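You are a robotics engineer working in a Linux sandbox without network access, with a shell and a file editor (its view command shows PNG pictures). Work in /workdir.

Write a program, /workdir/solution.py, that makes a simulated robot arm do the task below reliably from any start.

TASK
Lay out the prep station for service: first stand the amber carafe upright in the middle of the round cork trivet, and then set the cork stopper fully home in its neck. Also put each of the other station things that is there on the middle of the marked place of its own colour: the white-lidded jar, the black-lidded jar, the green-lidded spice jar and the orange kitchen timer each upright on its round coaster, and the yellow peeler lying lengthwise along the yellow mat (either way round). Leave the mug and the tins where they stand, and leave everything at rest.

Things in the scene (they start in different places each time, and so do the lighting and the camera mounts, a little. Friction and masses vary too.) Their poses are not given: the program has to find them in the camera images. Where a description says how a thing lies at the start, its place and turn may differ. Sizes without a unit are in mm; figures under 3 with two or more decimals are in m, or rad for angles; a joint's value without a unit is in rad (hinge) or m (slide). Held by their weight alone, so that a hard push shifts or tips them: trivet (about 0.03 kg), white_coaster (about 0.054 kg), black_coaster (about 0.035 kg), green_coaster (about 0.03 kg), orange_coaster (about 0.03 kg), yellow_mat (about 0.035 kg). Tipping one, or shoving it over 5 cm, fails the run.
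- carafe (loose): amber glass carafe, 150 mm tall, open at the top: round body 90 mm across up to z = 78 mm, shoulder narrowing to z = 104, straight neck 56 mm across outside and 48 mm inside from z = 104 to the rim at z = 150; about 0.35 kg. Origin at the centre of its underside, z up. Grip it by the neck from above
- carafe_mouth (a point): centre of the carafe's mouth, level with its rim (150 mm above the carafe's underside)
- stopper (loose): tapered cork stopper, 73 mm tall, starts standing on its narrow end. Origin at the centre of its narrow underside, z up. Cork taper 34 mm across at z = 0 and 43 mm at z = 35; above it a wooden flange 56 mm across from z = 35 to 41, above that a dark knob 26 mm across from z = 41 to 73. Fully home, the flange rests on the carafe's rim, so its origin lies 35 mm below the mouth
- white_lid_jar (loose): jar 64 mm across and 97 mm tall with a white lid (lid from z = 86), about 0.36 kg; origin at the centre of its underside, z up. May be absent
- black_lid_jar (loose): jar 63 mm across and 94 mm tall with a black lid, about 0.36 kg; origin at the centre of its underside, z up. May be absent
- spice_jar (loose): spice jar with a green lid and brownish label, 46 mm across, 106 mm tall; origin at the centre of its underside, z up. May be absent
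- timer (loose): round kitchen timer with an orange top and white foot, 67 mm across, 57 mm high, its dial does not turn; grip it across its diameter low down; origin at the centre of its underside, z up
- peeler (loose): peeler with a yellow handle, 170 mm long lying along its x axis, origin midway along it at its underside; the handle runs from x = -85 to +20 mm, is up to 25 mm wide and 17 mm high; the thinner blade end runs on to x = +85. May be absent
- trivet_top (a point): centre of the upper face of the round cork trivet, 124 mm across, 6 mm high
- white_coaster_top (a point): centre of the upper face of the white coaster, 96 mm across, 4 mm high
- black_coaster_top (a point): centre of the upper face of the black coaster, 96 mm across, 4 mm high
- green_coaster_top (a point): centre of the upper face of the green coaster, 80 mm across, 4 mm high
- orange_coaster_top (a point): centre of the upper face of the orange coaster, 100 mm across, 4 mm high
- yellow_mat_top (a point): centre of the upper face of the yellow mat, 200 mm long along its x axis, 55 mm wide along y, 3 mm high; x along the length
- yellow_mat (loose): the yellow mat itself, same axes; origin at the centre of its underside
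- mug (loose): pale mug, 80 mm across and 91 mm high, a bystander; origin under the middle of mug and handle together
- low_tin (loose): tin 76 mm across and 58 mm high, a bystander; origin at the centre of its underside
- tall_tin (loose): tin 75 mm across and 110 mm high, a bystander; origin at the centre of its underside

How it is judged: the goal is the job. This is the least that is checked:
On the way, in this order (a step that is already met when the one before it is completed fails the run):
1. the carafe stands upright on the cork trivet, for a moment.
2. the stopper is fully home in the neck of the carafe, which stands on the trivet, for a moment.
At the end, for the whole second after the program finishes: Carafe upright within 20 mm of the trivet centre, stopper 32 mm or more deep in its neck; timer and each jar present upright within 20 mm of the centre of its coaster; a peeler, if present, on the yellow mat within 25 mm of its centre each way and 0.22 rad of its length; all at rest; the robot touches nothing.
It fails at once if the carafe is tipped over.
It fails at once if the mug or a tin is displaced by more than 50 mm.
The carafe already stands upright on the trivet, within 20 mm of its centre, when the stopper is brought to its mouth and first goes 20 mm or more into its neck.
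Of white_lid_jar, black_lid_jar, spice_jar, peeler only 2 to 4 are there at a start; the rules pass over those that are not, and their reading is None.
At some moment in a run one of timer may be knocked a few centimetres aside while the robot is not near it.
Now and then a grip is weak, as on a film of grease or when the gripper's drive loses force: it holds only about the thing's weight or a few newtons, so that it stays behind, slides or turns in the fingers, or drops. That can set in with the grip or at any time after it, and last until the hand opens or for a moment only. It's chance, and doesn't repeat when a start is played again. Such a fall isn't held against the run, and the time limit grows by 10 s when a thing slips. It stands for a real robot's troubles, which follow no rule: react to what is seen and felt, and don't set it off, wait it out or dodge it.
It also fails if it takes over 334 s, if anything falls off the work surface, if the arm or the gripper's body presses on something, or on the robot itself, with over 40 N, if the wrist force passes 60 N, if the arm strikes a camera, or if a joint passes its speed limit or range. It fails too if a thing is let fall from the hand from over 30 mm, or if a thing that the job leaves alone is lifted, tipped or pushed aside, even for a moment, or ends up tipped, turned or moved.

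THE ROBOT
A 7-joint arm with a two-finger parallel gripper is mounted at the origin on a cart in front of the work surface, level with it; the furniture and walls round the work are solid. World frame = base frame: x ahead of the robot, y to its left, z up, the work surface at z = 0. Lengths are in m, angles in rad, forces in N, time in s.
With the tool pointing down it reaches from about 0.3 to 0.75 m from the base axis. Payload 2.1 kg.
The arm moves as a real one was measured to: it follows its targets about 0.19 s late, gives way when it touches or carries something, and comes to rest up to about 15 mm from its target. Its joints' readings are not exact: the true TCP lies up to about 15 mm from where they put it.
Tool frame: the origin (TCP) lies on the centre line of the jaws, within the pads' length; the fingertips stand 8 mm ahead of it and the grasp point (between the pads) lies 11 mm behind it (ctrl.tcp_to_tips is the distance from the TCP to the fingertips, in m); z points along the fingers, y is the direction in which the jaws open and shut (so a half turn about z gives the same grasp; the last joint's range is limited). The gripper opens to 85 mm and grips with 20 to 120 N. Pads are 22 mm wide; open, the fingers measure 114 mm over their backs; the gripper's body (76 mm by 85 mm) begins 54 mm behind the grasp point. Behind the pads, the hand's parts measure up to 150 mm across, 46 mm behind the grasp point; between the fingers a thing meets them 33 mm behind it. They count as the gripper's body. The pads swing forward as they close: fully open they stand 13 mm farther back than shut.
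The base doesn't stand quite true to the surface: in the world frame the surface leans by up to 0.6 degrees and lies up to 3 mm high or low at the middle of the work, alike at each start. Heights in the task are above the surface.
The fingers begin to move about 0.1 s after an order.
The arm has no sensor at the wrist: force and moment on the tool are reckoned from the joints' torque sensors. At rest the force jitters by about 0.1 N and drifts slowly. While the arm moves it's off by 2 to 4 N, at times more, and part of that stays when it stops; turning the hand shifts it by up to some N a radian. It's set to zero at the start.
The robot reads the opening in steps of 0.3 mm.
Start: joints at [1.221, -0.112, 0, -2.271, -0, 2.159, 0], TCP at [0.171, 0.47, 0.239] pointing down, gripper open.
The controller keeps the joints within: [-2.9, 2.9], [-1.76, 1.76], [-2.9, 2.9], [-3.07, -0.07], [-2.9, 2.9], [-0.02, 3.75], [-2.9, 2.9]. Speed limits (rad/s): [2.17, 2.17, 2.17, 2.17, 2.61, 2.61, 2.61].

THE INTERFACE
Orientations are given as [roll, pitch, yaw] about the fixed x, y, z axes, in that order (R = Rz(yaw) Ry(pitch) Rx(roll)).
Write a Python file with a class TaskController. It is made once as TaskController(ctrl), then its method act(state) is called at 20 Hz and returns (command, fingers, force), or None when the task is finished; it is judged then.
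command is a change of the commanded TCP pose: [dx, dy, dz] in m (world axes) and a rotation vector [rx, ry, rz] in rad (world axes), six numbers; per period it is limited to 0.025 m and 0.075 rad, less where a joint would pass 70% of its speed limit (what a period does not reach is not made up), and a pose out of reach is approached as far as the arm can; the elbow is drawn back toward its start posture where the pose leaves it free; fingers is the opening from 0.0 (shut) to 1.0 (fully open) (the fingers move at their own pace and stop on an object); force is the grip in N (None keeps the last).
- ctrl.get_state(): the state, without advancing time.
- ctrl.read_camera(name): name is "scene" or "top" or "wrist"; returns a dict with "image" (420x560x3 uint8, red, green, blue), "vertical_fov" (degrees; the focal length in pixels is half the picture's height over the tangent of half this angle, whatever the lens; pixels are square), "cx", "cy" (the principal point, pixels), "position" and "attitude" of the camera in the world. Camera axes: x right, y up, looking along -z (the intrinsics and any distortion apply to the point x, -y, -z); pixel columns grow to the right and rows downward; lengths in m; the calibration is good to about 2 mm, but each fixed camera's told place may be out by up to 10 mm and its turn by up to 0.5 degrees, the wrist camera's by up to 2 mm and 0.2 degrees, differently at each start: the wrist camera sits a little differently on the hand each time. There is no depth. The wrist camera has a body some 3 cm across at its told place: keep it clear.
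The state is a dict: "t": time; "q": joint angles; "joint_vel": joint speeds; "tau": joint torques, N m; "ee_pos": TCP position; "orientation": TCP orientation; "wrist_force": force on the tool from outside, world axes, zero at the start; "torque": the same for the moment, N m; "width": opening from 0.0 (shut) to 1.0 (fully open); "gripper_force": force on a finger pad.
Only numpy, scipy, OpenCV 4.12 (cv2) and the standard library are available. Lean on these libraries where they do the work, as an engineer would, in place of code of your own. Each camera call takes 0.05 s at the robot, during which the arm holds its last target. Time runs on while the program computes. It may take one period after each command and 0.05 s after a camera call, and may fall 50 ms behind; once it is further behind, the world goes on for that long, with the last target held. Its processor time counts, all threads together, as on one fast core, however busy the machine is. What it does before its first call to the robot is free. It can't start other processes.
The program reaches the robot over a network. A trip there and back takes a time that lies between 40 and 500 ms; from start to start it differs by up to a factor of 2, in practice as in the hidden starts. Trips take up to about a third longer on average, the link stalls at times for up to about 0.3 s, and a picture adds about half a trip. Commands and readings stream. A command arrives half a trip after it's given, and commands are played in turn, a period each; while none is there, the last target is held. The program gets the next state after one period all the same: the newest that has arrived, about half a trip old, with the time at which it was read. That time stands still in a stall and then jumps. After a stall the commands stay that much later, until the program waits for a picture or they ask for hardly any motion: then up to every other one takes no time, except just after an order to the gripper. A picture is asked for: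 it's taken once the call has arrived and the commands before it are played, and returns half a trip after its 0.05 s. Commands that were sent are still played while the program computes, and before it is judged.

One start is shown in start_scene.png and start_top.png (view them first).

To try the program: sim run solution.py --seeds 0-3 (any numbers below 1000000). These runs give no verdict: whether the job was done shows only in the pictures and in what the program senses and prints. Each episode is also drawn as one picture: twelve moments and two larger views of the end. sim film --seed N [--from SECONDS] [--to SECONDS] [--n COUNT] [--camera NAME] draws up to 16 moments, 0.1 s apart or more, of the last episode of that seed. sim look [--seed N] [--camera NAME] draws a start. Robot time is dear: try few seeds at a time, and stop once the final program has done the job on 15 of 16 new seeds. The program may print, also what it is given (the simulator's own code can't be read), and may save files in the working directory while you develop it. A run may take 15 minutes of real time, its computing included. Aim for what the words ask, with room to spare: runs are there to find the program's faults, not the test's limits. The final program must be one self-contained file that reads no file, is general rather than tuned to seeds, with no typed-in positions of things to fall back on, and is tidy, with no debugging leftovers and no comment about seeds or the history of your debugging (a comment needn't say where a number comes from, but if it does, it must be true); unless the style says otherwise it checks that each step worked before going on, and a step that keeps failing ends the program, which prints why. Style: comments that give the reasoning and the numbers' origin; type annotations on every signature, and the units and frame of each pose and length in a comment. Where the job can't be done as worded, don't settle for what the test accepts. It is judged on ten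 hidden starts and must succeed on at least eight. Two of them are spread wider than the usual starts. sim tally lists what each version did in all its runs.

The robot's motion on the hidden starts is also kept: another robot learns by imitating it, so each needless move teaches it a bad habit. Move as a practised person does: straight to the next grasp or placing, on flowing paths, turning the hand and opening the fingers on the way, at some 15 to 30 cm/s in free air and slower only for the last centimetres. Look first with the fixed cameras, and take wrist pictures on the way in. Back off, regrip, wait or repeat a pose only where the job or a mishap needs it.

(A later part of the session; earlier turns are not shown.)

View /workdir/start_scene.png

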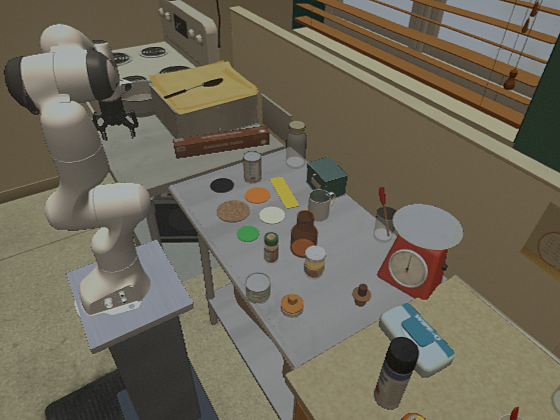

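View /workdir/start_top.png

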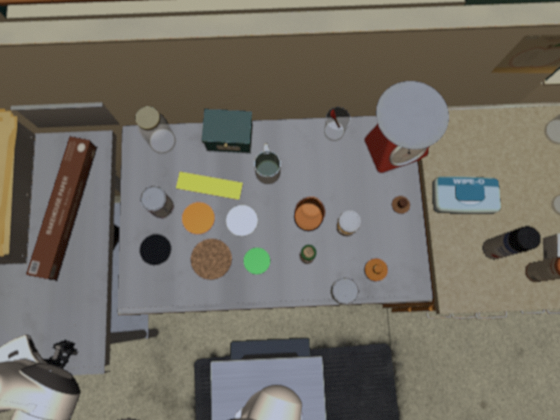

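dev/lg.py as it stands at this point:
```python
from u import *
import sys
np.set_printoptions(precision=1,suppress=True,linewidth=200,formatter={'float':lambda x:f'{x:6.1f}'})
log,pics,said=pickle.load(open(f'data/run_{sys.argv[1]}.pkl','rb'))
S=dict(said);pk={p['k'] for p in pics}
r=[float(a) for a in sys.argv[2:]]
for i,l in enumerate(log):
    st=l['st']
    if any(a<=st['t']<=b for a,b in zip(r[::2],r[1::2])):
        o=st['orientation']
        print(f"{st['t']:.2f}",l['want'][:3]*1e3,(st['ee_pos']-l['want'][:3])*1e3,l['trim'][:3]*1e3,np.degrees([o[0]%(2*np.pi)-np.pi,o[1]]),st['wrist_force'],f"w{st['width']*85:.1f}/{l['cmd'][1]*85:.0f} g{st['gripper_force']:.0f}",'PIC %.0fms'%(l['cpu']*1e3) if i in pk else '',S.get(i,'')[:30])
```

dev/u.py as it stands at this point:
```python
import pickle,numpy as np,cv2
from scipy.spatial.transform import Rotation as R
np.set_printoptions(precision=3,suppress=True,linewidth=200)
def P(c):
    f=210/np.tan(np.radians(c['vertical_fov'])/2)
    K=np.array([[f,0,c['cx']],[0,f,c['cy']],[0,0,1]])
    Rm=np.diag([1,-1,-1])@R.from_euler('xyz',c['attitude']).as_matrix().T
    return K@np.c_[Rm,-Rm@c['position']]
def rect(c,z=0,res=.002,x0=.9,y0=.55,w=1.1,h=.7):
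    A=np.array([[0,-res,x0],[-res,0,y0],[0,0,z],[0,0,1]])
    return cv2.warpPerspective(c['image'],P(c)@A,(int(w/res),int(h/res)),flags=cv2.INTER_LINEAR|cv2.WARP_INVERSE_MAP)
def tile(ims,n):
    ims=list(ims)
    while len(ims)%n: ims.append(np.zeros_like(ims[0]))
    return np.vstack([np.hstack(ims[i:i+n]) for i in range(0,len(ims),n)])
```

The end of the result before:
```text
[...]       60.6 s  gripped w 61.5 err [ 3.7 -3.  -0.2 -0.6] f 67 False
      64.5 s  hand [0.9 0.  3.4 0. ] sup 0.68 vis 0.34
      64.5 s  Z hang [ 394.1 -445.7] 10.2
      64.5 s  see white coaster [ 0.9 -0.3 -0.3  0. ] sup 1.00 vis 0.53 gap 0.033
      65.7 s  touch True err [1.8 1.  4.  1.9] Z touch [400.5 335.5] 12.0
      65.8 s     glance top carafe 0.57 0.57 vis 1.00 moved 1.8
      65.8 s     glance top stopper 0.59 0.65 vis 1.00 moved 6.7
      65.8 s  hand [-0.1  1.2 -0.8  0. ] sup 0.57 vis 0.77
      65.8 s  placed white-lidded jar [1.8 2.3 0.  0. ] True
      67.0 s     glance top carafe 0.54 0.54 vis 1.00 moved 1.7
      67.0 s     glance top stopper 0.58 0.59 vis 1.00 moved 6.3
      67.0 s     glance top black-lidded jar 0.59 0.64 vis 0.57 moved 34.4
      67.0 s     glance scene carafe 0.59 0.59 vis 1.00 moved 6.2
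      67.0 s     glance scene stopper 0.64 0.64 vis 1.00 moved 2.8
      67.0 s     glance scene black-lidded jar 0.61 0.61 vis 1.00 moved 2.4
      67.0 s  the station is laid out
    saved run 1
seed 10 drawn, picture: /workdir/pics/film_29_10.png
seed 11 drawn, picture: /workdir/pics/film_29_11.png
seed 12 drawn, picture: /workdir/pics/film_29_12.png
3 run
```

```bash
cd /workdir; sim film --seed 10 --from 49.3 --to 50.4 --n 12 --camera wrist; sim film --seed 11 --from 29.9 --to 31.1 --n 12 --camera wrist; python3 dev/lg.py 1 4.3 6.6 50.5 52.3 59.2 60.8
```

```text
picture: /workdir/pics/part_0_10.png
picture: /workdir/pics/part_1_11.png
4.33 [ 444.2 -156.5  218.0] [ -52.0  107.2   25.9] [   1.0   -1.4    0.1] [   0.2   -1.0] [  -1.7    2.2    0.4] w77.1/77 g0  
4.38 [ 446.2 -161.3  210.1] [ -49.1   99.6   34.0] [   1.0   -1.4    0.1] [   0.0   -0.8] [  -2.3    1.2    0.5] w77.1/77 g0  
4.43 [ 446.3 -161.5  205.4] [ -44.3   87.4   38.8] [   1.0   -1.4    0.1] [  -0.2   -0.6] [  -4.3    1.0   -0.2] w77.1/77 g0 PIC 57ms see carafe [  3.9 -14.8   4.4 
4.83 [ 446.5 -162.3  199.2] [  -9.5    8.0   24.4] [   1.9   -2.1   -0.8] [  -0.4   -0.5] [  -2.2   -2.3    0.0] w77.1/77 g0  
4.89 [ 447.0 -163.9  191.5] [  -8.5    4.8   25.7] [   2.6   -2.3   -1.7] [  -0.2   -0.0] [  -2.0   -0.0   -2.0] w77.1/77 g0  
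4.93 [ 447.8 -166.3  184.4] [  -8.4    5.4   29.3] [   3.2   -2.4   -2.5] [  -0.1    0.3] [  -2.5    0.0    0.4] w77.1/77 g0  
4.98 [ 448.7 -169.3  178.2] [  -8.4    7.5   32.3] [   3.7   -2.3   -2.9] [   0.0    0.6] [  -0.2    0.8   -0.8] w77.1/77 g0  
5.03 [ 449.7 -172.5  173.0] [  -8.3   10.6   35.1] [   4.2   -2.3   -3.2] [   0.1    0.7] [  -2.2    0.8    0.9] w77.1/77 g0  
5.08 [ 450.6 -175.6  168.8] [  -7.8   13.7   36.8] [   4.5   -2.3   -3.8] [   0.1    0.7] [  -2.4    1.2   -0.7] w77.1/77 g0  
5.12 [ 451.3 -178.0  165.5] [  -7.2   15.8   37.7] [   4.7   -2.3   -4.1] [   0.0    0.6] [  -2.0    0.4    1.1] w77.1/77 g0  
5.18 [ 451.8 -179.6  163.3] [  -5.4   16.4   35.5] [   4.7   -2.3   -4.1] [  -0.1    0.3] [  -2.5    1.2    1.7] w77.1/77 g0  
5.23 [ 452.1 -180.4  163.3] [  -3.9   15.5   30.8] [   4.7   -2.3   -4.1] [  -0.1    0.2] [  -2.9    2.2    0.7] w77.1/77 g0  
5.28 [ 452.1 -180.6  163.3] [  -2.8   13.9   26.3] [   4.7   -2.3   -4.1] [  -0.1    0.1] [  -2.1    1.5    1.0] w77.1/77 g0  
5.33 [ 452.1 -180.6  163.3] [  -1.4   10.8   19.4] [   4.7   -2.3   -4.1] [  -0.1    0.1] [  -2.4    0.4   -1.9] w77.1/77 g0  
5.38 [ 452.1 -180.6  161.8] [  -0.7    7.9   14.9] [   4.7   -2.3   -4.1] [  -0.1    0.1] [  -2.4    0.2   -0.1] w77.1/77 g0  
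5.43 [ 452.1 -180.6  158.8] [  -0.5    5.1   12.2] [   4.7   -2.3   -4.1] [   0.0    0.2] [  -3.1    1.3    0.4] w77.1/77 g0  
5.48 [ 452.1 -180.6  154.3] [  -0.7    2.7   11.7] [   4.7   -2.3   -4.1] [   0.1    0.3] [  -1.7    0.5   -0.1] w77.1/77 g0  
5.53 [ 452.1 -180.6  148.3] [  -1.1    0.8   13.9] [   4.8   -2.3   -4.0] [   0.2    0.4] [  -1.2   -0.2   -0.7] w77.1/77 g0  
5.58 [ 452.1 -180.6  142.0] [  -1.4   -0.4   17.7] [   4.9   -2.3   -3.7] [   0.3    0.6] [  -1.9    0.6   -1.4] w77.1/77 g0  
5.63 [ 452.1 -180.6  136.7] [  -1.3   -1.0   21.5] [   5.0   -2.2   -3.4] [   0.4    0.6] [  -1.6    0.9   -0.5] w77.1/77 g0  
5.68 [ 452.1 -180.6  132.3] [  -1.0   -1.2   25.0] [   5.1   -2.1   -3.2] [   0.4    0.6] [  -1.6    0.8   -0.8] w77.1/77 g0  
5.73 [ 452.1 -180.6  128.9] [  -0.3   -1.1   27.5] [   5.1   -2.0   -3.2] [   0.3    0.5] [  -2.4    1.6   -1.2] w77.1/77 g0  
5.78 [ 452.1 -180.6  126.5] [   0.7   -1.0   28.7] [   5.0   -1.9   -3.2] [   0.2    0.4] [  -2.8    0.3    0.3] w77.1/77 g0  
5.83 [ 452.1 -180.6  125.3] [   1.9   -1.1   27.8] [   4.9   -1.8   -3.2] [   0.2    0.3] [  -2.0   -0.3    1.4] w77.1/77 g0  
5.88 [ 452.1 -180.6  124.6] [   3.0   -1.2   25.4] [   4.6   -1.7   -3.2] [   0.1    0.1] [  -2.5   -0.0    0.8] w77.1/77 g0  
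5.94 [ 452.1 -180.6  124.6] [   3.9   -1.3   20.6] [   4.2   -1.6   -3.2] [  -0.0    0.0] [  -1.0    1.5    0.4] w77.1/77 g0  
5.97 [ 452.1 -180.6  124.6] [   4.1   -1.4   18.3] [   3.9   -1.5   -3.3] [  -0.0    0.0] [  -0.1    2.0    1.6] w77.1/77 g0  
6.03 [ 452.1 -180.6  124.6] [   4.3   -1.4   11.9] [   3.5   -1.3   -3.3] [  -0.0    0.1] [  -0.8    1.1    0.3] w77.1/77 g0  
6.08 [ 452.1 -180.6  124.6] [   4.1   -1.5    7.5] [   3.1   -1.2   -3.3] [   0.0    0.2] [  -1.0    0.5    0.9] w77.1/0 g0  
6.14 [ 452.1 -180.6  124.6] [   3.8   -1.6    3.3] [   3.1   -1.2   -3.3] [   0.1    0.3] [  -2.4    1.4    0.1] w77.1/0 g0 PIC 25ms 
6.39 [ 452.1 -180.6  124.6] [   3.2   -1.9   -2.2] [   3.1   -1.2   -3.3] [   0.3    0.5] [  -3.2    0.9    2.6] w65.7/0 g1  
6.45 [ 452.1 -180.6  124.6] [   3.1   -2.0   -2.2] [   3.1   -1.2   -3.3] [   0.3    0.5] [  -0.7   -0.6   -0.1] w57.0/0 g0  
6.49 [ 452.1 -180.6  124.6] [   4.1   -2.3   -0.9] [   3.1   -1.2   -3.3] [   0.1    0.4] [  -0.7    0.1   -2.2] w54.9/0 g65  
6.54 [ 452.1 -180.6  124.9] [   4.1   -2.4   -1.2] [   2.7   -1.0   -3.2] [   0.1    0.3] [  -1.9   -0.9   -3.6] w54.9/0 g65  gripped w 54.9 err [ 4.1 -2.4 
6.58 [ 452.1 -180.6  126.2] [   3.3   -2.2   -3.3] [   2.4   -0.8   -3.1] [   0.2    0.4] [  -5.6    0.9    9.2] w54.9/0 g67  
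50.52 [ 586.3  -88.1   93.2] [ -12.5   -6.3   34.4] [   0.2    4.0   -3.0] [  -0.1    0.2] [  -1.9    1.7    0.7] w85.1/85 g0  
50.58 [ 586.5  -87.9   87.4] [ -10.9   -2.4   37.3] [   0.5    4.0   -3.0] [  -0.1    0.0] [  -2.3    0.4    0.4] w85.1/85 g0  
50.62 [ 586.6  -87.7   82.6] [  -9.9   -0.2   39.4] [   0.9    3.8   -3.0] [  -0.1   -0.1] [  -1.6    1.0    1.0] w85.1/85 g0  
50.67 [ 586.8  -87.4   78.8] [  -8.7    2.0   39.0] [   1.4    3.6   -3.0] [  -0.1   -0.3] [  -2.9    0.6    0.8] w85.1/85 g0  
50.70 [ 586.9  -87.2   76.0] [  -8.1    3.0   38.4] [   1.9    3.2   -3.0] [  -0.1   -0.3] [  -3.0    1.6    2.4] w85.1/85 g0  
50.77 [ 587.0  -87.1   74.3] [  -7.2    4.3   32.6] [   2.4    2.7   -3.0] [  -0.0   -0.4] [  -3.1    3.0   -0.0] w85.1/85 g0  
50.82 [ 587.0  -87.1   74.3] [  -6.7    4.6   26.4] [   2.9    2.3   -3.0] [   0.0   -0.4] [  -2.4    0.2    1.6] w85.1/85 g0  
50.87 [ 587.0  -87.1   72.8] [  -6.4    4.6   21.6] [   3.4    1.8   -3.0] [   0.1   -0.4] [  -2.0    0.5    0.5] w85.1/85 g0  
50.91 [ 587.0  -87.1   69.8] [  -6.4    4.5   19.5] [   3.9    1.4   -3.0] [   0.1   -0.3] [  -2.0    0.2   -0.8] w85.1/85 g0  
50.97 [ 587.0  -87.1   65.3] [  -6.3    4.3   17.5] [   4.4    1.0   -3.0] [   0.2   -0.3] [  -2.0    1.3    0.6] w85.1/85 g0  
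51.02 [ 587.0  -87.1   59.3] [  -6.1    4.1   18.9] [   4.9    0.6   -3.0] [   0.3   -0.3] [  -3.5    0.5   -0.2] w85.1/85 g0  
51.07 [ 587.0  -87.1   51.8] [  -5.7    3.9   23.0] [   5.4    0.2   -3.0] [   0.4   -0.2] [  -1.4   -0.8   -0.7] w85.1/85 g0  
51.12 [ 587.0  -87.1   45.0] [  -5.2    3.6   27.5] [   5.9   -0.1   -3.0] [   0.4   -0.2] [  -2.5   -0.4   -0.6] w85.1/85 g0  
51.17 [ 587.0  -87.1   39.1] [  -4.4    3.4   31.8] [   6.3   -0.4   -3.0] [   0.4   -0.2] [  -1.6    0.8   -0.2] w85.1/85 g0  
51.22 [ 587.0  -87.1   34.2] [  -3.4    3.1   35.3] [   6.6   -0.7   -3.0] [   0.4   -0.2] [  -1.6    2.5   -0.1] w85.1/85 g0  
51.27 [ 587.0  -87.1   30.3] [  -2.3    2.9   36.9] [   6.8   -0.9   -3.0] [   0.4   -0.3] [  -3.0    0.4    2.0] w85.1/85 g0  
51.32 [ 587.0  -87.1   27.3] [  -1.6    2.8   37.3] [   6.9   -1.2   -3.0] [   0.3   -0.3] [  -1.9    1.1    1.2] w85.1/85 g0  
51.36 [ 587.0  -87.1   25.5] [  -1.1    2.7   35.9] [   7.0   -1.4   -3.0] [   0.3   -0.4] [  -1.1    0.9    0.8] w85.1/85 g0  
51.42 [ 587.0  -87.1   24.2] [  -0.6    2.8   31.2] [   7.1   -1.7   -3.0] [   0.2   -0.4] [  -1.4    1.0    0.5] w85.1/85 g0  
51.47 [ 587.0  -87.1   24.2] [  -0.4    2.8   25.4] [   7.1   -1.9   -3.0] [   0.2   -0.5] [  -2.2    0.7    1.2] w85.1/85 g0  
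51.52 [ 587.0  -87.1   24.2] [  -0.4    3.0   18.3] [   7.2   -2.2   -3.0] [   0.3   -0.5] [  -1.8    1.8   -0.8] w85.1/85 g0  
51.57 [ 587.0  -87.1   24.2] [  -0.4    3.1   13.5] [   7.2   -2.5   -3.0] [   0.3   -0.4] [  -2.1    1.0    0.7] w85.1/85 g0  
51.62 [ 587.0  -87.1   24.2] [  -0.4    3.1    8.3] [   7.2   -2.7   -3.0] [   0.4   -0.4] [  -3.0    1.1   -0.1] w85.1/85 g0  
51.67 [ 587.0  -87.1   24.2] [  -0.3    3.0    4.0] [   7.3   -3.0   -3.0] [   0.5   -0.4] [  -1.3   -0.1   -0.7] w85.1/0 g0  
51.72 [ 587.0  -87.1   24.2] [  -0.1    2.8    0.8] [   7.3   -3.0   -3.0] [   0.5   -0.3] [  -1.9    2.1    0.3] w85.1/0 g0 PIC 87ms    glance top stopper 0.64 0.6
51.98 [ 587.0  -87.1   24.2] [   2.7    0.8   -1.3] [   7.3   -3.0   -3.0] [   0.4   -0.4] [  -1.6    0.8    0.8] w72.9/0 g0  
52.02 [ 587.0  -87.1   24.2] [   3.1    0.7   -1.0] [   7.3   -3.0   -3.0] [   0.4   -0.4] [  -1.8    0.7    0.2] w67.0/0 g1  
52.07 [ 587.0  -87.1   24.2] [   4.5    0.5    0.5] [   7.3   -3.0   -3.0] [   0.2   -0.5] [  -1.9    2.0    0.0] w65.7/0 g66  
52.12 [ 587.0  -87.1   24.6] [   5.4    0.3    0.8] [   6.8   -3.0   -3.1] [   0.1   -0.6] [  -2.1    1.2   -1.5] w65.7/0 g66  gripped w 65.7 err [ 5.4  0.3 
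52.17 [ 587.0  -87.1   25.8] [   5.2    0.3   -0.8] [   6.3   -3.1   -3.2] [   0.2   -0.5] [  -2.8    1.7   -2.2] w65.7/0 g66  
52.22 [ 587.0  -87.1   28.4] [   5.0    0.3   -3.9] [   5.9   -3.1   -3.2] [   0.2   -0.5] [  -3.2    1.9   -1.9] w65.7/0 g66  
52.27 [ 587.0  -87.1   32.7] [   4.6    0.3   -8.9] [   5.4   -3.1   -3.1] [   0.2   -0.5] [  -2.9    0.7    0.3] w65.7/0 g67  
59.21 [ 390.4 -442.7  108.2] [  -0.2   10.7   36.2] [   2.1   -0.3   -2.4] [   0.4    0.6] [  -1.9    0.3    1.9] w85.1/85 g0  
59.26 [ 390.4 -442.7  108.2] [  -0.4   10.0   28.8] [   2.2   -0.9   -2.4] [   0.5    0.6] [  -1.6    0.7    2.3] w85.1/85 g0  
59.31 [ 390.4 -442.7  108.2] [  -0.8    8.9   20.7] [   2.3   -1.5   -2.4] [   0.7    0.6] [  -0.6    0.9    0.7] w85.1/85 g0  
59.36 [ 390.4 -442.7  108.2] [  -1.6    7.9   12.6] [   2.4   -2.2   -2.4] [   0.8    0.7] [  -1.6    1.3   -0.1] w85.1/85 g0  
59.42 [ 390.4 -442.7  106.7] [  -2.8    7.1    6.1] [   2.7   -2.7   -2.4] [   1.0    0.8] [  -1.9    0.7   -0.1] w85.1/85 g0  
59.46 [ 390.4 -442.7  103.7] [  -3.4    6.5    4.8] [   3.0   -3.3   -2.5] [   1.2    0.9] [  -1.0   -0.5   -0.2] w85.1/85 g0  
59.51 [ 390.4 -442.7   99.2] [  -3.7    5.7    6.1] [   3.3   -3.8   -2.2] [   1.2    0.9] [  -1.4    0.1   -0.8] w85.1/85 g0  
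59.57 [ 390.4 -442.7   93.2] [  -3.6    4.8   10.5] [   3.6   -4.3   -1.8] [   1.3    0.9] [  -2.4    0.4   -0.2] w85.1/85 g0  
59.61 [ 390.4 -442.7   87.5] [  -3.1    4.1   16.0] [   3.9   -4.6   -1.4] [   1.3    0.8] [  -3.0    0.1   -0.2] w85.1/85 g0  
59.66 [ 390.4 -442.7   82.8] [  -2.5    3.3   21.2] [   4.1   -4.9   -1.1] [   1.2    0.7] [  -2.8    0.5    0.2] w85.1/85 g0  
59.72 [ 390.4 -442.7   79.1] [  -1.5    2.2   25.4] [   4.3   -5.1   -1.1] [   1.0    0.5] [  -2.4    1.7   -0.3] w85.1/85 g0  
59.76 [ 390.4 -442.7   76.4] [  -1.0    1.6   28.0] [   4.4   -5.3   -1.1] [   0.9    0.3] [  -1.9    1.4    0.6] w85.1/85 g0  
59.82 [ 390.4 -442.7   74.8] [  -0.1    0.6   28.2] [   4.4   -5.3   -1.1] [   0.7    0.2] [  -1.1    1.2    2.3] w85.1/85 g0  
59.87 [ 390.4 -442.7   73.9] [   0.7   -0.4   26.8] [   4.3   -5.3   -1.1] [   0.5    0.1] [  -1.0    2.0    1.1] w85.1/85 g0  
59.91 [ 390.4 -442.7   73.9] [   1.3   -1.1   23.8] [   4.2   -5.2   -1.1] [   0.4    0.0] [  -0.3    1.9   -0.0] w85.1/85 g0  
59.96 [ 390.4 -442.7   73.9] [   1.8   -1.8   19.6] [   4.0   -5.0   -1.2] [   0.2   -0.0] [  -1.5    2.0    0.7] w85.1/85 g0  
60.01 [ 390.4 -442.7   73.9] [   2.1   -2.3   15.0] [   3.8   -4.8   -1.3] [   0.2   -0.0] [  -2.1    0.8   -1.8] w85.1/85 g0  
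60.06 [ 390.4 -442.7   73.9] [   2.3   -2.6   10.5] [   3.6   -4.6   -1.4] [   0.2   -0.0] [  -1.7   -1.5   -2.3] w85.1/85 g0  
60.11 [ 390.4 -442.7   73.9] [   2.3   -2.7    6.6] [   3.4   -4.4   -1.5] [   0.2   -0.0] [  -1.1    0.7   -1.7] w85.1/0 g0  
60.15 [ 390.4 -442.7   73.9] [   2.4   -2.8    3.9] [   3.4   -4.4   -1.5] [   0.2   -0.0] [  -1.1    0.9   -0.4] w85.1/0 g0 PIC 88ms    glance top stopper 0.62 0.6
60.44 [ 390.4 -442.7   73.9] [   3.3   -2.5   -0.6] [   3.4   -4.4   -1.5] [   0.2   -0.3] [  -3.9    1.9    0.2] w70.5/0 g0  
60.49 [ 390.4 -442.7   73.9] [   3.4   -2.5   -0.7] [   3.4   -4.4   -1.5] [   0.2   -0.4] [  -4.1    1.7    0.4] w63.6/0 g0  
60.54 [ 390.4 -442.7   73.9] [   3.9   -3.2    0.4] [   3.4   -4.4   -1.5] [   0.1   -0.4] [  -1.9   -0.2   -2.3] w61.5/0 g66  
60.59 [ 390.4 -442.7   74.1] [   3.7   -3.0   -0.4] [   3.1   -4.1   -1.5] [   0.1   -0.4] [  -2.8    0.5    6.8] w61.5/0 g67  gripped w 61.5 err [ 3.7 -3.  
60.64 [ 390.4 -442.7   75.2] [   3.8   -3.0   -1.5] [   2.8   -3.8   -1.5] [   0.1   -0.4] [  -3.1    0.5    1.9] w61.5/0 g66  
60.69 [ 390.4 -442.7   77.4] [   3.7   -3.0   -3.7] [   2.4   -3.5   -1.5] [   0.1   -0.5] [  -3.1    0.3    2.5] w61.5/0 g66  
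60.74 [ 390.4 -442.7   81.1] [   3.8   -3.0   -7.4] [   2.1   -3.3   -1.5] [   0.1   -0.5] [  -3.2    0.1    2.3] w61.5/0 g66  
60.79 [ 390.4 -442.7   86.4] [   3.8   -3.0  -12.7] [   1.7   -3.0   -1.5] [   0.2   -0.5] [  -2.9   -0.1    2.4] w61.5/0 g66
```

View /workdir/pics/part_0_10.png

View /workdir/pics/part_1_11.png

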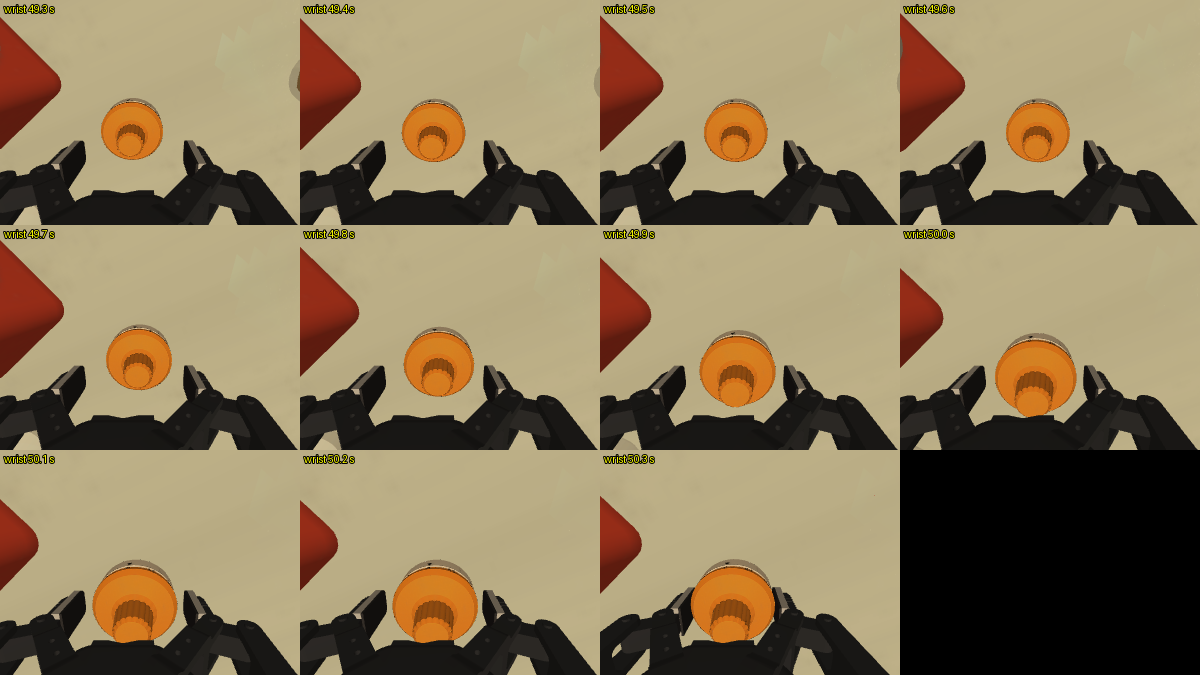

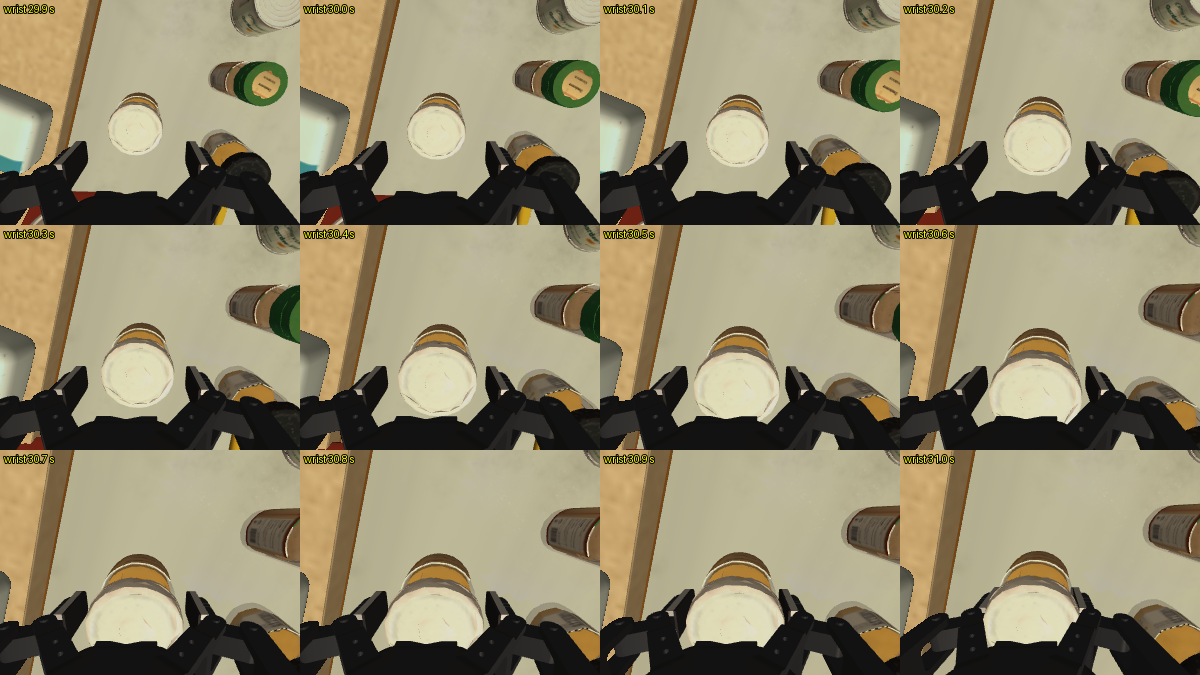

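```bash
cd /workdir; cat > dev/ff.py <<'E'
from u import *
import sys
from scipy.optimize import least_squares
def jac(q):
    a=[0,0,0,.0825,-.0825,0,.088];d=[.333,0,.316,0,.384,0,0];al=np.array([0,-1,1,1,-1,1,1])*np.pi/2
    T=np.eye(4);o=[];z=[]
    for i in range(7):
        c,s_=np.cos(q[i]),np.sin(q[i]);ca,sa=np.cos(al[i]),np.sin(al[i])
        T=T@np.array([[c,-s_,0,a[i]],[s_*ca,c*ca,-sa,-d[i]*sa],[s_*sa,c*sa,ca,d[i]*ca],[0,0,0,1]]);o.append(T[:3,3]);z.append(T[:3,2])
    p=T[:3,3]+.272*T[:3,2];z=np.array(z)
    return np.r_[np.cross(z,p-np.array(o)).T,z.T]
M={'carafe':.35,'white-lidded jar':.36,'black-lidded jar':.36,'spice jar':.1,'timer':.1}
def load(k):
    log,pics,said=pickle.load(open(f'data/run_{k}.pkl','rb'))
    t=np.array([l['st']['t'] for l in log]);tc=t.copy()
    # program clock: a tick per command, re-synchronised after pictures
    pk={p['k'] for p in pics}
    for i in range(len(t)-1):
        if i in pk: tc[i]=t[i+1]-.05
    tc=np.maximum.accumulate(tc+np.arange(len(t))*1e-6)
    P0=log[0]['st']['ee_pos']+np.cumsum([l['cmd'][0][:3] for l in log],0)
    r=R.from_euler('xyz',[np.pi,0,log[0]['st']['orientation'][2]]);Rs=[]
    for l in log: r=R.from_rotvec(l['cmd'][0][3:])*r;Rs.append(r)
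    ang=lambda r:np.r_[(lambda a:[a[1],-a[0]])(r.apply([0,0,1])),r.as_euler('xyz')[2]]
    C=np.c_[P0,[ang(r) for r in Rs]];X=np.array([np.r_[l['st']['ee_pos'],ang(R.from_euler('xyz',l['st']['orientation']))] for l in log])
    q=np.array([l['st']['q'] for l in log]);v=np.array([l['st']['joint_vel'] for l in log]);J=np.array([jac(x) for x in q])
    F=np.array([l['st']['wrist_force'] for l in log]);m=np.array([M.get(l['load'],0) for l in log])
    T=np.arange(0,t[-1]+1,.01);Cz=C[np.clip(np.searchsorted(tc,T,'right')-1,0,None)]
    return dict(t=t,T=T,Cz=Cz,X=X,q=q,v=v,J=J,F=F,m=m,log=log)
from scipy.ndimage import uniform_filter1d
def design(d,delay):
    Cs=uniform_filter1d(d['Cz'],10,axis=0)
    e=d['X']-np.array([np.interp(d['t']-delay,d['T'],Cs[:,i]) for i in range(6)]).T
    v=d['v'];s=np.tanh(v/.01);acc=uniform_filter1d(np.gradient(v,axis=0)/.05,3,axis=0)
    J=d['J'];tau=J[:,2,:]*(-9.81*d['m'][:,None])
    A=np.concatenate([J*x[:,None,:] for x in (s,v,acc,tau)],2)
    ok=(np.abs(v).max(1)>.05)&(d['F'][:,2]<1.5)
    W=np.array([1,1,1,.27,.27,.1])
    return (A*W[:,None])[ok],(e*W)[ok],ok
if __name__=='__main__':
  for k in sys.argv[1:]:
    d=load(k);best=None
    for delay in np.arange(.26,.44,.01):
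        A,e,ok=design(d,delay)
        x=np.linalg.lstsq(A.reshape(-1,28),e.ravel(),rcond=None)[0]
        for _ in range(5):
            w=1/np.sqrt(1+((e-A@x)/.002)**2).ravel();x=np.linalg.lstsq(A.reshape(-1,28)*w[:,None],e.ravel()*w,rcond=None)[0]
        r=e-A@x;c=np.abs(r).mean()
        if best is None or c<best[0]: best=(c,delay,x,e,r)
    c,delay,x,e,r=best
    print(k,delay,np.abs(e).mean(0)*1e3,np.abs(r).mean(0)*1e3);print(x.reshape(4,7)*1e3)
E
python3 dev/ff.py 0 1
```

```text
0 0.31000000000000005 [6.17  3.257 4.176 2.748 3.272 1.257] [3.856 2.585 2.423 1.825 1.655 0.786]
[[  -0.701   -0.905   -0.071   -1.409  -17.837  -16.391  -17.697]
 [   8.174  -52.857    8.367  -44.884   19.806  -37.08     5.068]
 [  -2.11    -1.319    1.818   -1.234    6.099    1.314    3.412]
 [   0.      10.278   11.311   -4.982 -294.998  -17.555   -0.   ]]
1 0.3400000000000001 [6.777 6.592 4.514 2.704 3.499 1.04 ] [3.942 5.519 2.853 1.9   1.898 0.721]
[[  -1.019   -2.28    -2.131   -2.937  -20.261  -17.533  -19.776]
 [  20.498  -46.246   39.619  -40.179   52.016  -34.863   37.859]
 [  -1.892    1.343    0.721    0.463    5.456    2.94     2.439]
 [   0.       8.045    6.582    2.209 -765.42   -40.047    0.   ]]
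```

```bash
cd /workdir; cat > dev/ff2.py <<'E'
from ff import *
d=load(1);q0=d['q'][0]
# null-space drift law
rows=[];ys=[]
for J,q,v in zip(d['J'],d['q'],d['v']):
    n=np.linalg.svd(J)[2][-1];n*=np.sign(n[2]);rows.append([n@(q0-q),q[2]]);ys.append(n@v)
rows=np.array(rows);ys=np.array(ys)
for cols in ([0],[1],[0,1]):
    x=np.linalg.lstsq(rows[:,cols],ys,rcond=None)[0];print(cols,x,ys.std(),(ys-rows[:,cols]@x).std())
for i in range(0,420,8): print(round(d['t'][i],2),d['q'][i],d['v'][i],rows[i],round(ys[i],3))
E
python3 dev/ff2.py; sim film --seed 11 --from 5 --to 8.6 --n 12 --camera wrist
```

View /workdir/pics/part_2_11.png

```text
[0] [0.001] 0.0989259659832524 0.09887217716862508
[1] [-0.437] 0.0989259659832524 0.04387564822704932
[0, 1] [-0.008 -0.439] 0.0989259659832524 0.04377203410913109
0.0 [ 1.221 -0.112 -0.    -2.27   0.     2.159  0.   ] [ 0.     0.    -0.001  0.001 -0.001 -0.001 -0.   ] [ 0. -0.] -0.001
1.88 [ 1.22  -0.113 -0.003 -2.27   0.     2.159 -0.   ] [-0.018 -0.003 -0.039 -0.016  0.001  0.002 -0.   ] [ 0.001 -0.003] -0.014
2.29 [ 1.163 -0.214 -0.065 -2.387 -0.01   2.159 -0.057] [-0.252 -0.483 -0.232 -0.479 -0.092  0.002 -0.257] [-0.002 -0.065] 0.033
2.68 [ 1.049 -0.405 -0.152 -2.562 -0.065  2.156 -0.16 ] [-0.338 -0.441 -0.224 -0.366 -0.18  -0.057 -0.284] [-0.025 -0.152] 0.079
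3.08 [ 0.924 -0.538 -0.224 -2.661 -0.123  2.133 -0.265] [-0.166 -0.176 -0.062 -0.119 -0.12  -0.047 -0.115] [-0.059 -0.224] 0.043
3.48 [ 0.765 -0.6   -0.31  -2.695 -0.197  2.11  -0.406] [-0.513 -0.113 -0.267 -0.03  -0.188 -0.037 -0.481] [-0.104 -0.31 ] 0.226
3.88 [ 0.573 -0.612 -0.409 -2.689 -0.255  2.107 -0.596] [-0.434  0.025 -0.24   0.092 -0.096  0.001 -0.473] [-0.185 -0.409] 0.245
4.28 [ 0.423 -0.534 -0.5   -2.6   -0.266  2.112 -0.787] [-0.323  0.366 -0.228  0.326 -0.     0.072 -0.478] [-0.282 -0.5  ] 0.278
5.03 [ 0.267 -0.187 -0.604 -2.401 -0.149  2.235 -1.078] [-0.005  0.171  0.008  0.017  0.107  0.13  -0.065] [-0.374 -0.604] 0.056
5.43 [ 0.208 -0.067 -0.577 -2.401 -0.054  2.343 -1.173] [-0.236  0.326  0.134 -0.     0.209  0.232 -0.25 ] [-0.372 -0.577] 0.301
5.83 [ 0.128 -0.011 -0.508 -2.399 -0.013  2.385 -1.214] [-0.178  0.152  0.181 -0.01   0.158  0.194 -0.119] [-0.426 -0.508] 0.258
6.45 [ 0.032  0.062 -0.409 -2.41   0.03   2.459 -1.246] [-0.064 -0.     0.057  0.001 -0.003  0.007 -0.001] [-0.479 -0.409] 0.085
6.84 [-0.001  0.06  -0.378 -2.411  0.03   2.461 -1.247] [-0.13  -0.005  0.125 -0.002 -0.001 -0.    -0.   ] [-0.528 -0.378] 0.179
7.24 [-0.045  0.012 -0.322 -2.405  0.022  2.416 -1.237] [-0.057 -0.342  0.214  0.071 -0.087 -0.396  0.194] [-0.655 -0.322] 0.196
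7.64 [-0.025 -0.082 -0.175 -2.391  0.01   2.332 -1.064] [ 0.172  0.009  0.364  0.012 -0.    -0.     0.518] [-0.819 -0.175] 0.104
8.04 [ 0.05  -0.052 -0.051 -2.354  0.01   2.33  -0.864] [ 0.199  0.176  0.271  0.217 -0.001 -0.03   0.48 ] [-0.824 -0.051] 0.033
8.44 [ 0.137  0.047  0.04  -2.229  0.01   2.307 -0.68 ] [ 0.235  0.304  0.182  0.394  0.001 -0.088  0.438] [-0.769  0.04 ] -0.022
9.07 [ 0.239  0.217  0.088 -2.038 -0.     2.277 -0.518] [ 0.     0.07  -0.016  0.033 -0.011 -0.     0.001] [-0.656  0.088] -0.008
9.47 [ 0.242  0.28   0.083 -2.03  -0.018  2.294 -0.5  ] [ 0.035  0.23  -0.033  0.037 -0.047  0.134  0.053] [-0.627  0.083] -0.022
9.85 [ 0.258  0.314  0.07  -2.011 -0.026  2.313 -0.486] [ 0.033 -0.003 -0.023  0.019  0.006  0.018  0.013] [-0.593  0.07 ] -0.036
10.71 [ 0.269  0.315  0.057 -2.002 -0.026  2.314 -0.485] [ 0.003  0.    -0.001  0.001 -0.    -0.     0.001] [-0.575  0.057] -0.002
11.1 [ 0.274  0.308  0.054 -1.987 -0.026  2.306 -0.485] [ 0.017 -0.116 -0.009  0.106 -0.002 -0.177  0.001] [-0.572  0.054] -0.017
11.5 [ 0.278  0.243  0.044 -1.965 -0.026  2.227 -0.485] [ 0.001 -0.088 -0.106 -0.04  -0.001 -0.063 -0.002] [-0.596  0.044] -0.075
11.91 [ 0.21   0.188 -0.03  -2.041 -0.026  2.225 -0.606] [-0.298 -0.169 -0.193 -0.215 -0.001 -0.001 -0.455] [-0.6  -0.03] 0.015
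12.29 [ 0.101  0.139 -0.098 -2.101 -0.025  2.225 -0.777] [-0.281 -0.067 -0.17  -0.081  0.014 -0.001 -0.449] [-0.637 -0.098] 0.034
12.7 [-0.022  0.132 -0.163 -2.108 -0.015  2.225 -0.966] [-0.318 -0.    -0.14  -0.     0.039  0.011 -0.468] [-0.661 -0.163] 0.077
13.37 [-0.196  0.255 -0.205 -2.08   0.034  2.324 -1.203] [-0.036  0.241  0.001  0.037  0.03   0.131 -0.059] [-0.581 -0.205] -0.0
13.77 [-0.212  0.315 -0.184 -2.073  0.055  2.382 -1.219] [-0.115  0.246  0.107  0.001  0.092  0.262 -0.095] [-0.522 -0.184] 0.091
14.17 [-0.259  0.402 -0.141 -2.065  0.08   2.46  -1.25 ] [-0.102  0.181  0.101  0.029  0.038  0.155 -0.052] [-0.449 -0.141] 0.094
14.78 [-0.293  0.442 -0.108 -2.046  0.083  2.485 -1.259] [-0.016 -0.001  0.017  0.001 -0.001  0.001 -0.001] [-0.436 -0.108] 0.02
15.18 [-0.304  0.441 -0.098 -2.044  0.083  2.485 -1.259] [-0.016 -0.014  0.023  0.022  0.001 -0.001 -0.   ] [-0.452 -0.098] 0.023
15.58 [-0.294  0.335 -0.071 -2.041  0.068  2.39  -1.225] [ 0.161 -0.466  0.138 -0.015 -0.115 -0.454  0.359] [-0.634 -0.071] 0.103
15.98 [-0.187  0.153  0.001 -2.058  0.036  2.228 -1.036] [ 0.27  -0.404  0.201 -0.    -0.042 -0.397  0.482] [-0.865  0.001] 0.007
16.38 [-0.085  0.036  0.083 -2.034  0.028  2.095 -0.85 ] [ 0.259 -0.091  0.198  0.091 -0.012 -0.142  0.452] [-0.959  0.083] -0.032
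16.78 [ 0.025  0.048  0.154 -2.005  0.017  2.083 -0.669] [ 0.292  0.128  0.154  0.16  -0.044 -0.027  0.452] [-0.929  0.154] -0.08
17.39 [ 0.135  0.138  0.189 -1.921 -0.007  2.076 -0.518] [ 0.     0.053 -0.025  0.002 -0.008  0.006 -0.   ] [-0.843  0.189] -0.016
17.79 [ 0.148  0.182  0.173 -1.925 -0.022  2.095 -0.506] [ 0.077  0.143 -0.064 -0.053 -0.05   0.163  0.056] [-0.806  0.173] -0.082
18.18 [ 0.179  0.229  0.148 -1.961 -0.038  2.176 -0.483] [ 0.071  0.093 -0.061 -0.109 -0.03   0.22   0.048] [-0.752  0.148] -0.077
18.58 [ 0.201  0.242  0.127 -1.981 -0.042  2.218 -0.474] [ 0.05  -0.001 -0.046 -0.005 -0.     0.019  0.007] [-0.716  0.127] -0.065
19.42 [ 0.22   0.242  0.107 -1.983 -0.042  2.222 -0.474] [ 0.017 -0.001 -0.02  -0.001  0.001  0.001  0.   ] [-0.688  0.107] -0.025
19.82 [ 0.229  0.204  0.098 -1.97  -0.042  2.192 -0.474] [ 0.024 -0.191 -0.022  0.095  0.001 -0.242  0.001] [-0.692  0.098] -0.033
20.22 [ 0.228  0.167  0.056 -1.96  -0.04   2.146 -0.482] [-0.097 -0.002 -0.229  0.     0.037 -0.048 -0.139] [-0.677  0.056] -0.115
20.62 [ 0.136  0.169 -0.031 -1.953 -0.023  2.14  -0.571] [-0.259  0.035 -0.183  0.084  0.044 -0.034 -0.215] [-0.662 -0.031] 0.018
21.02 [ 0.033  0.227 -0.093 -1.884 -0.001  2.13  -0.648] [-0.277  0.284 -0.126  0.211  0.073 -0.    -0.186] [-0.637 -0.093] 0.053
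21.62 [-0.124  0.5   -0.125 -1.751  0.048  2.235 -0.736] [-0.062  0.299  0.001  0.14   0.023  0.1   -0.022] [-0.475 -0.125] 0.012
22.02 [-0.129  0.554 -0.113 -1.734  0.056  2.28  -0.736] [-0.053  0.233  0.07  -0.001  0.035  0.274 -0.   ] [-0.44  -0.113] 0.055
22.42 [-0.159  0.666 -0.082 -1.724  0.064  2.384 -0.743] [-0.069  0.246  0.069  0.083  0.004  0.154 -0.02 ] [-0.383 -0.082] 0.064
23.05 [-0.182  0.714 -0.059 -1.687  0.064  2.401 -0.749] [-0.005  0.     0.005  0.002  0.006 -0.002  0.001] [-0.378 -0.059] 0.002
23.45 [-0.187  0.714 -0.053 -1.685  0.064  2.401 -0.749] [-0.01  -0.006  0.012  0.029 -0.     0.     0.   ] [-0.386 -0.053] 0.012
23.85 [-0.188  0.63  -0.052 -1.677  0.064  2.327 -0.749] [-0.003 -0.374 -0.     0.014 -0.009 -0.395  0.001] [-0.455 -0.052] 0.005
24.25 [-0.19   0.53  -0.047 -1.676  0.047  2.22  -0.751] [ 0.    -0.042  0.084 -0.001 -0.098 -0.07  -0.084] [-0.552 -0.047] 0.076
24.66 [-0.155  0.529  0.045 -1.689 -0.01   2.217 -0.909] [ 0.206 -0.001  0.257 -0.005 -0.144 -0.001 -0.542] [-0.599  0.045] -0.024
25.05 [-0.075  0.529  0.132 -1.688 -0.062  2.212 -1.142] [ 0.202  0.006  0.193  0.045 -0.125 -0.061 -0.633] [-0.59   0.132] -0.093
picture: /workdir/pics/part_2_11.png
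```

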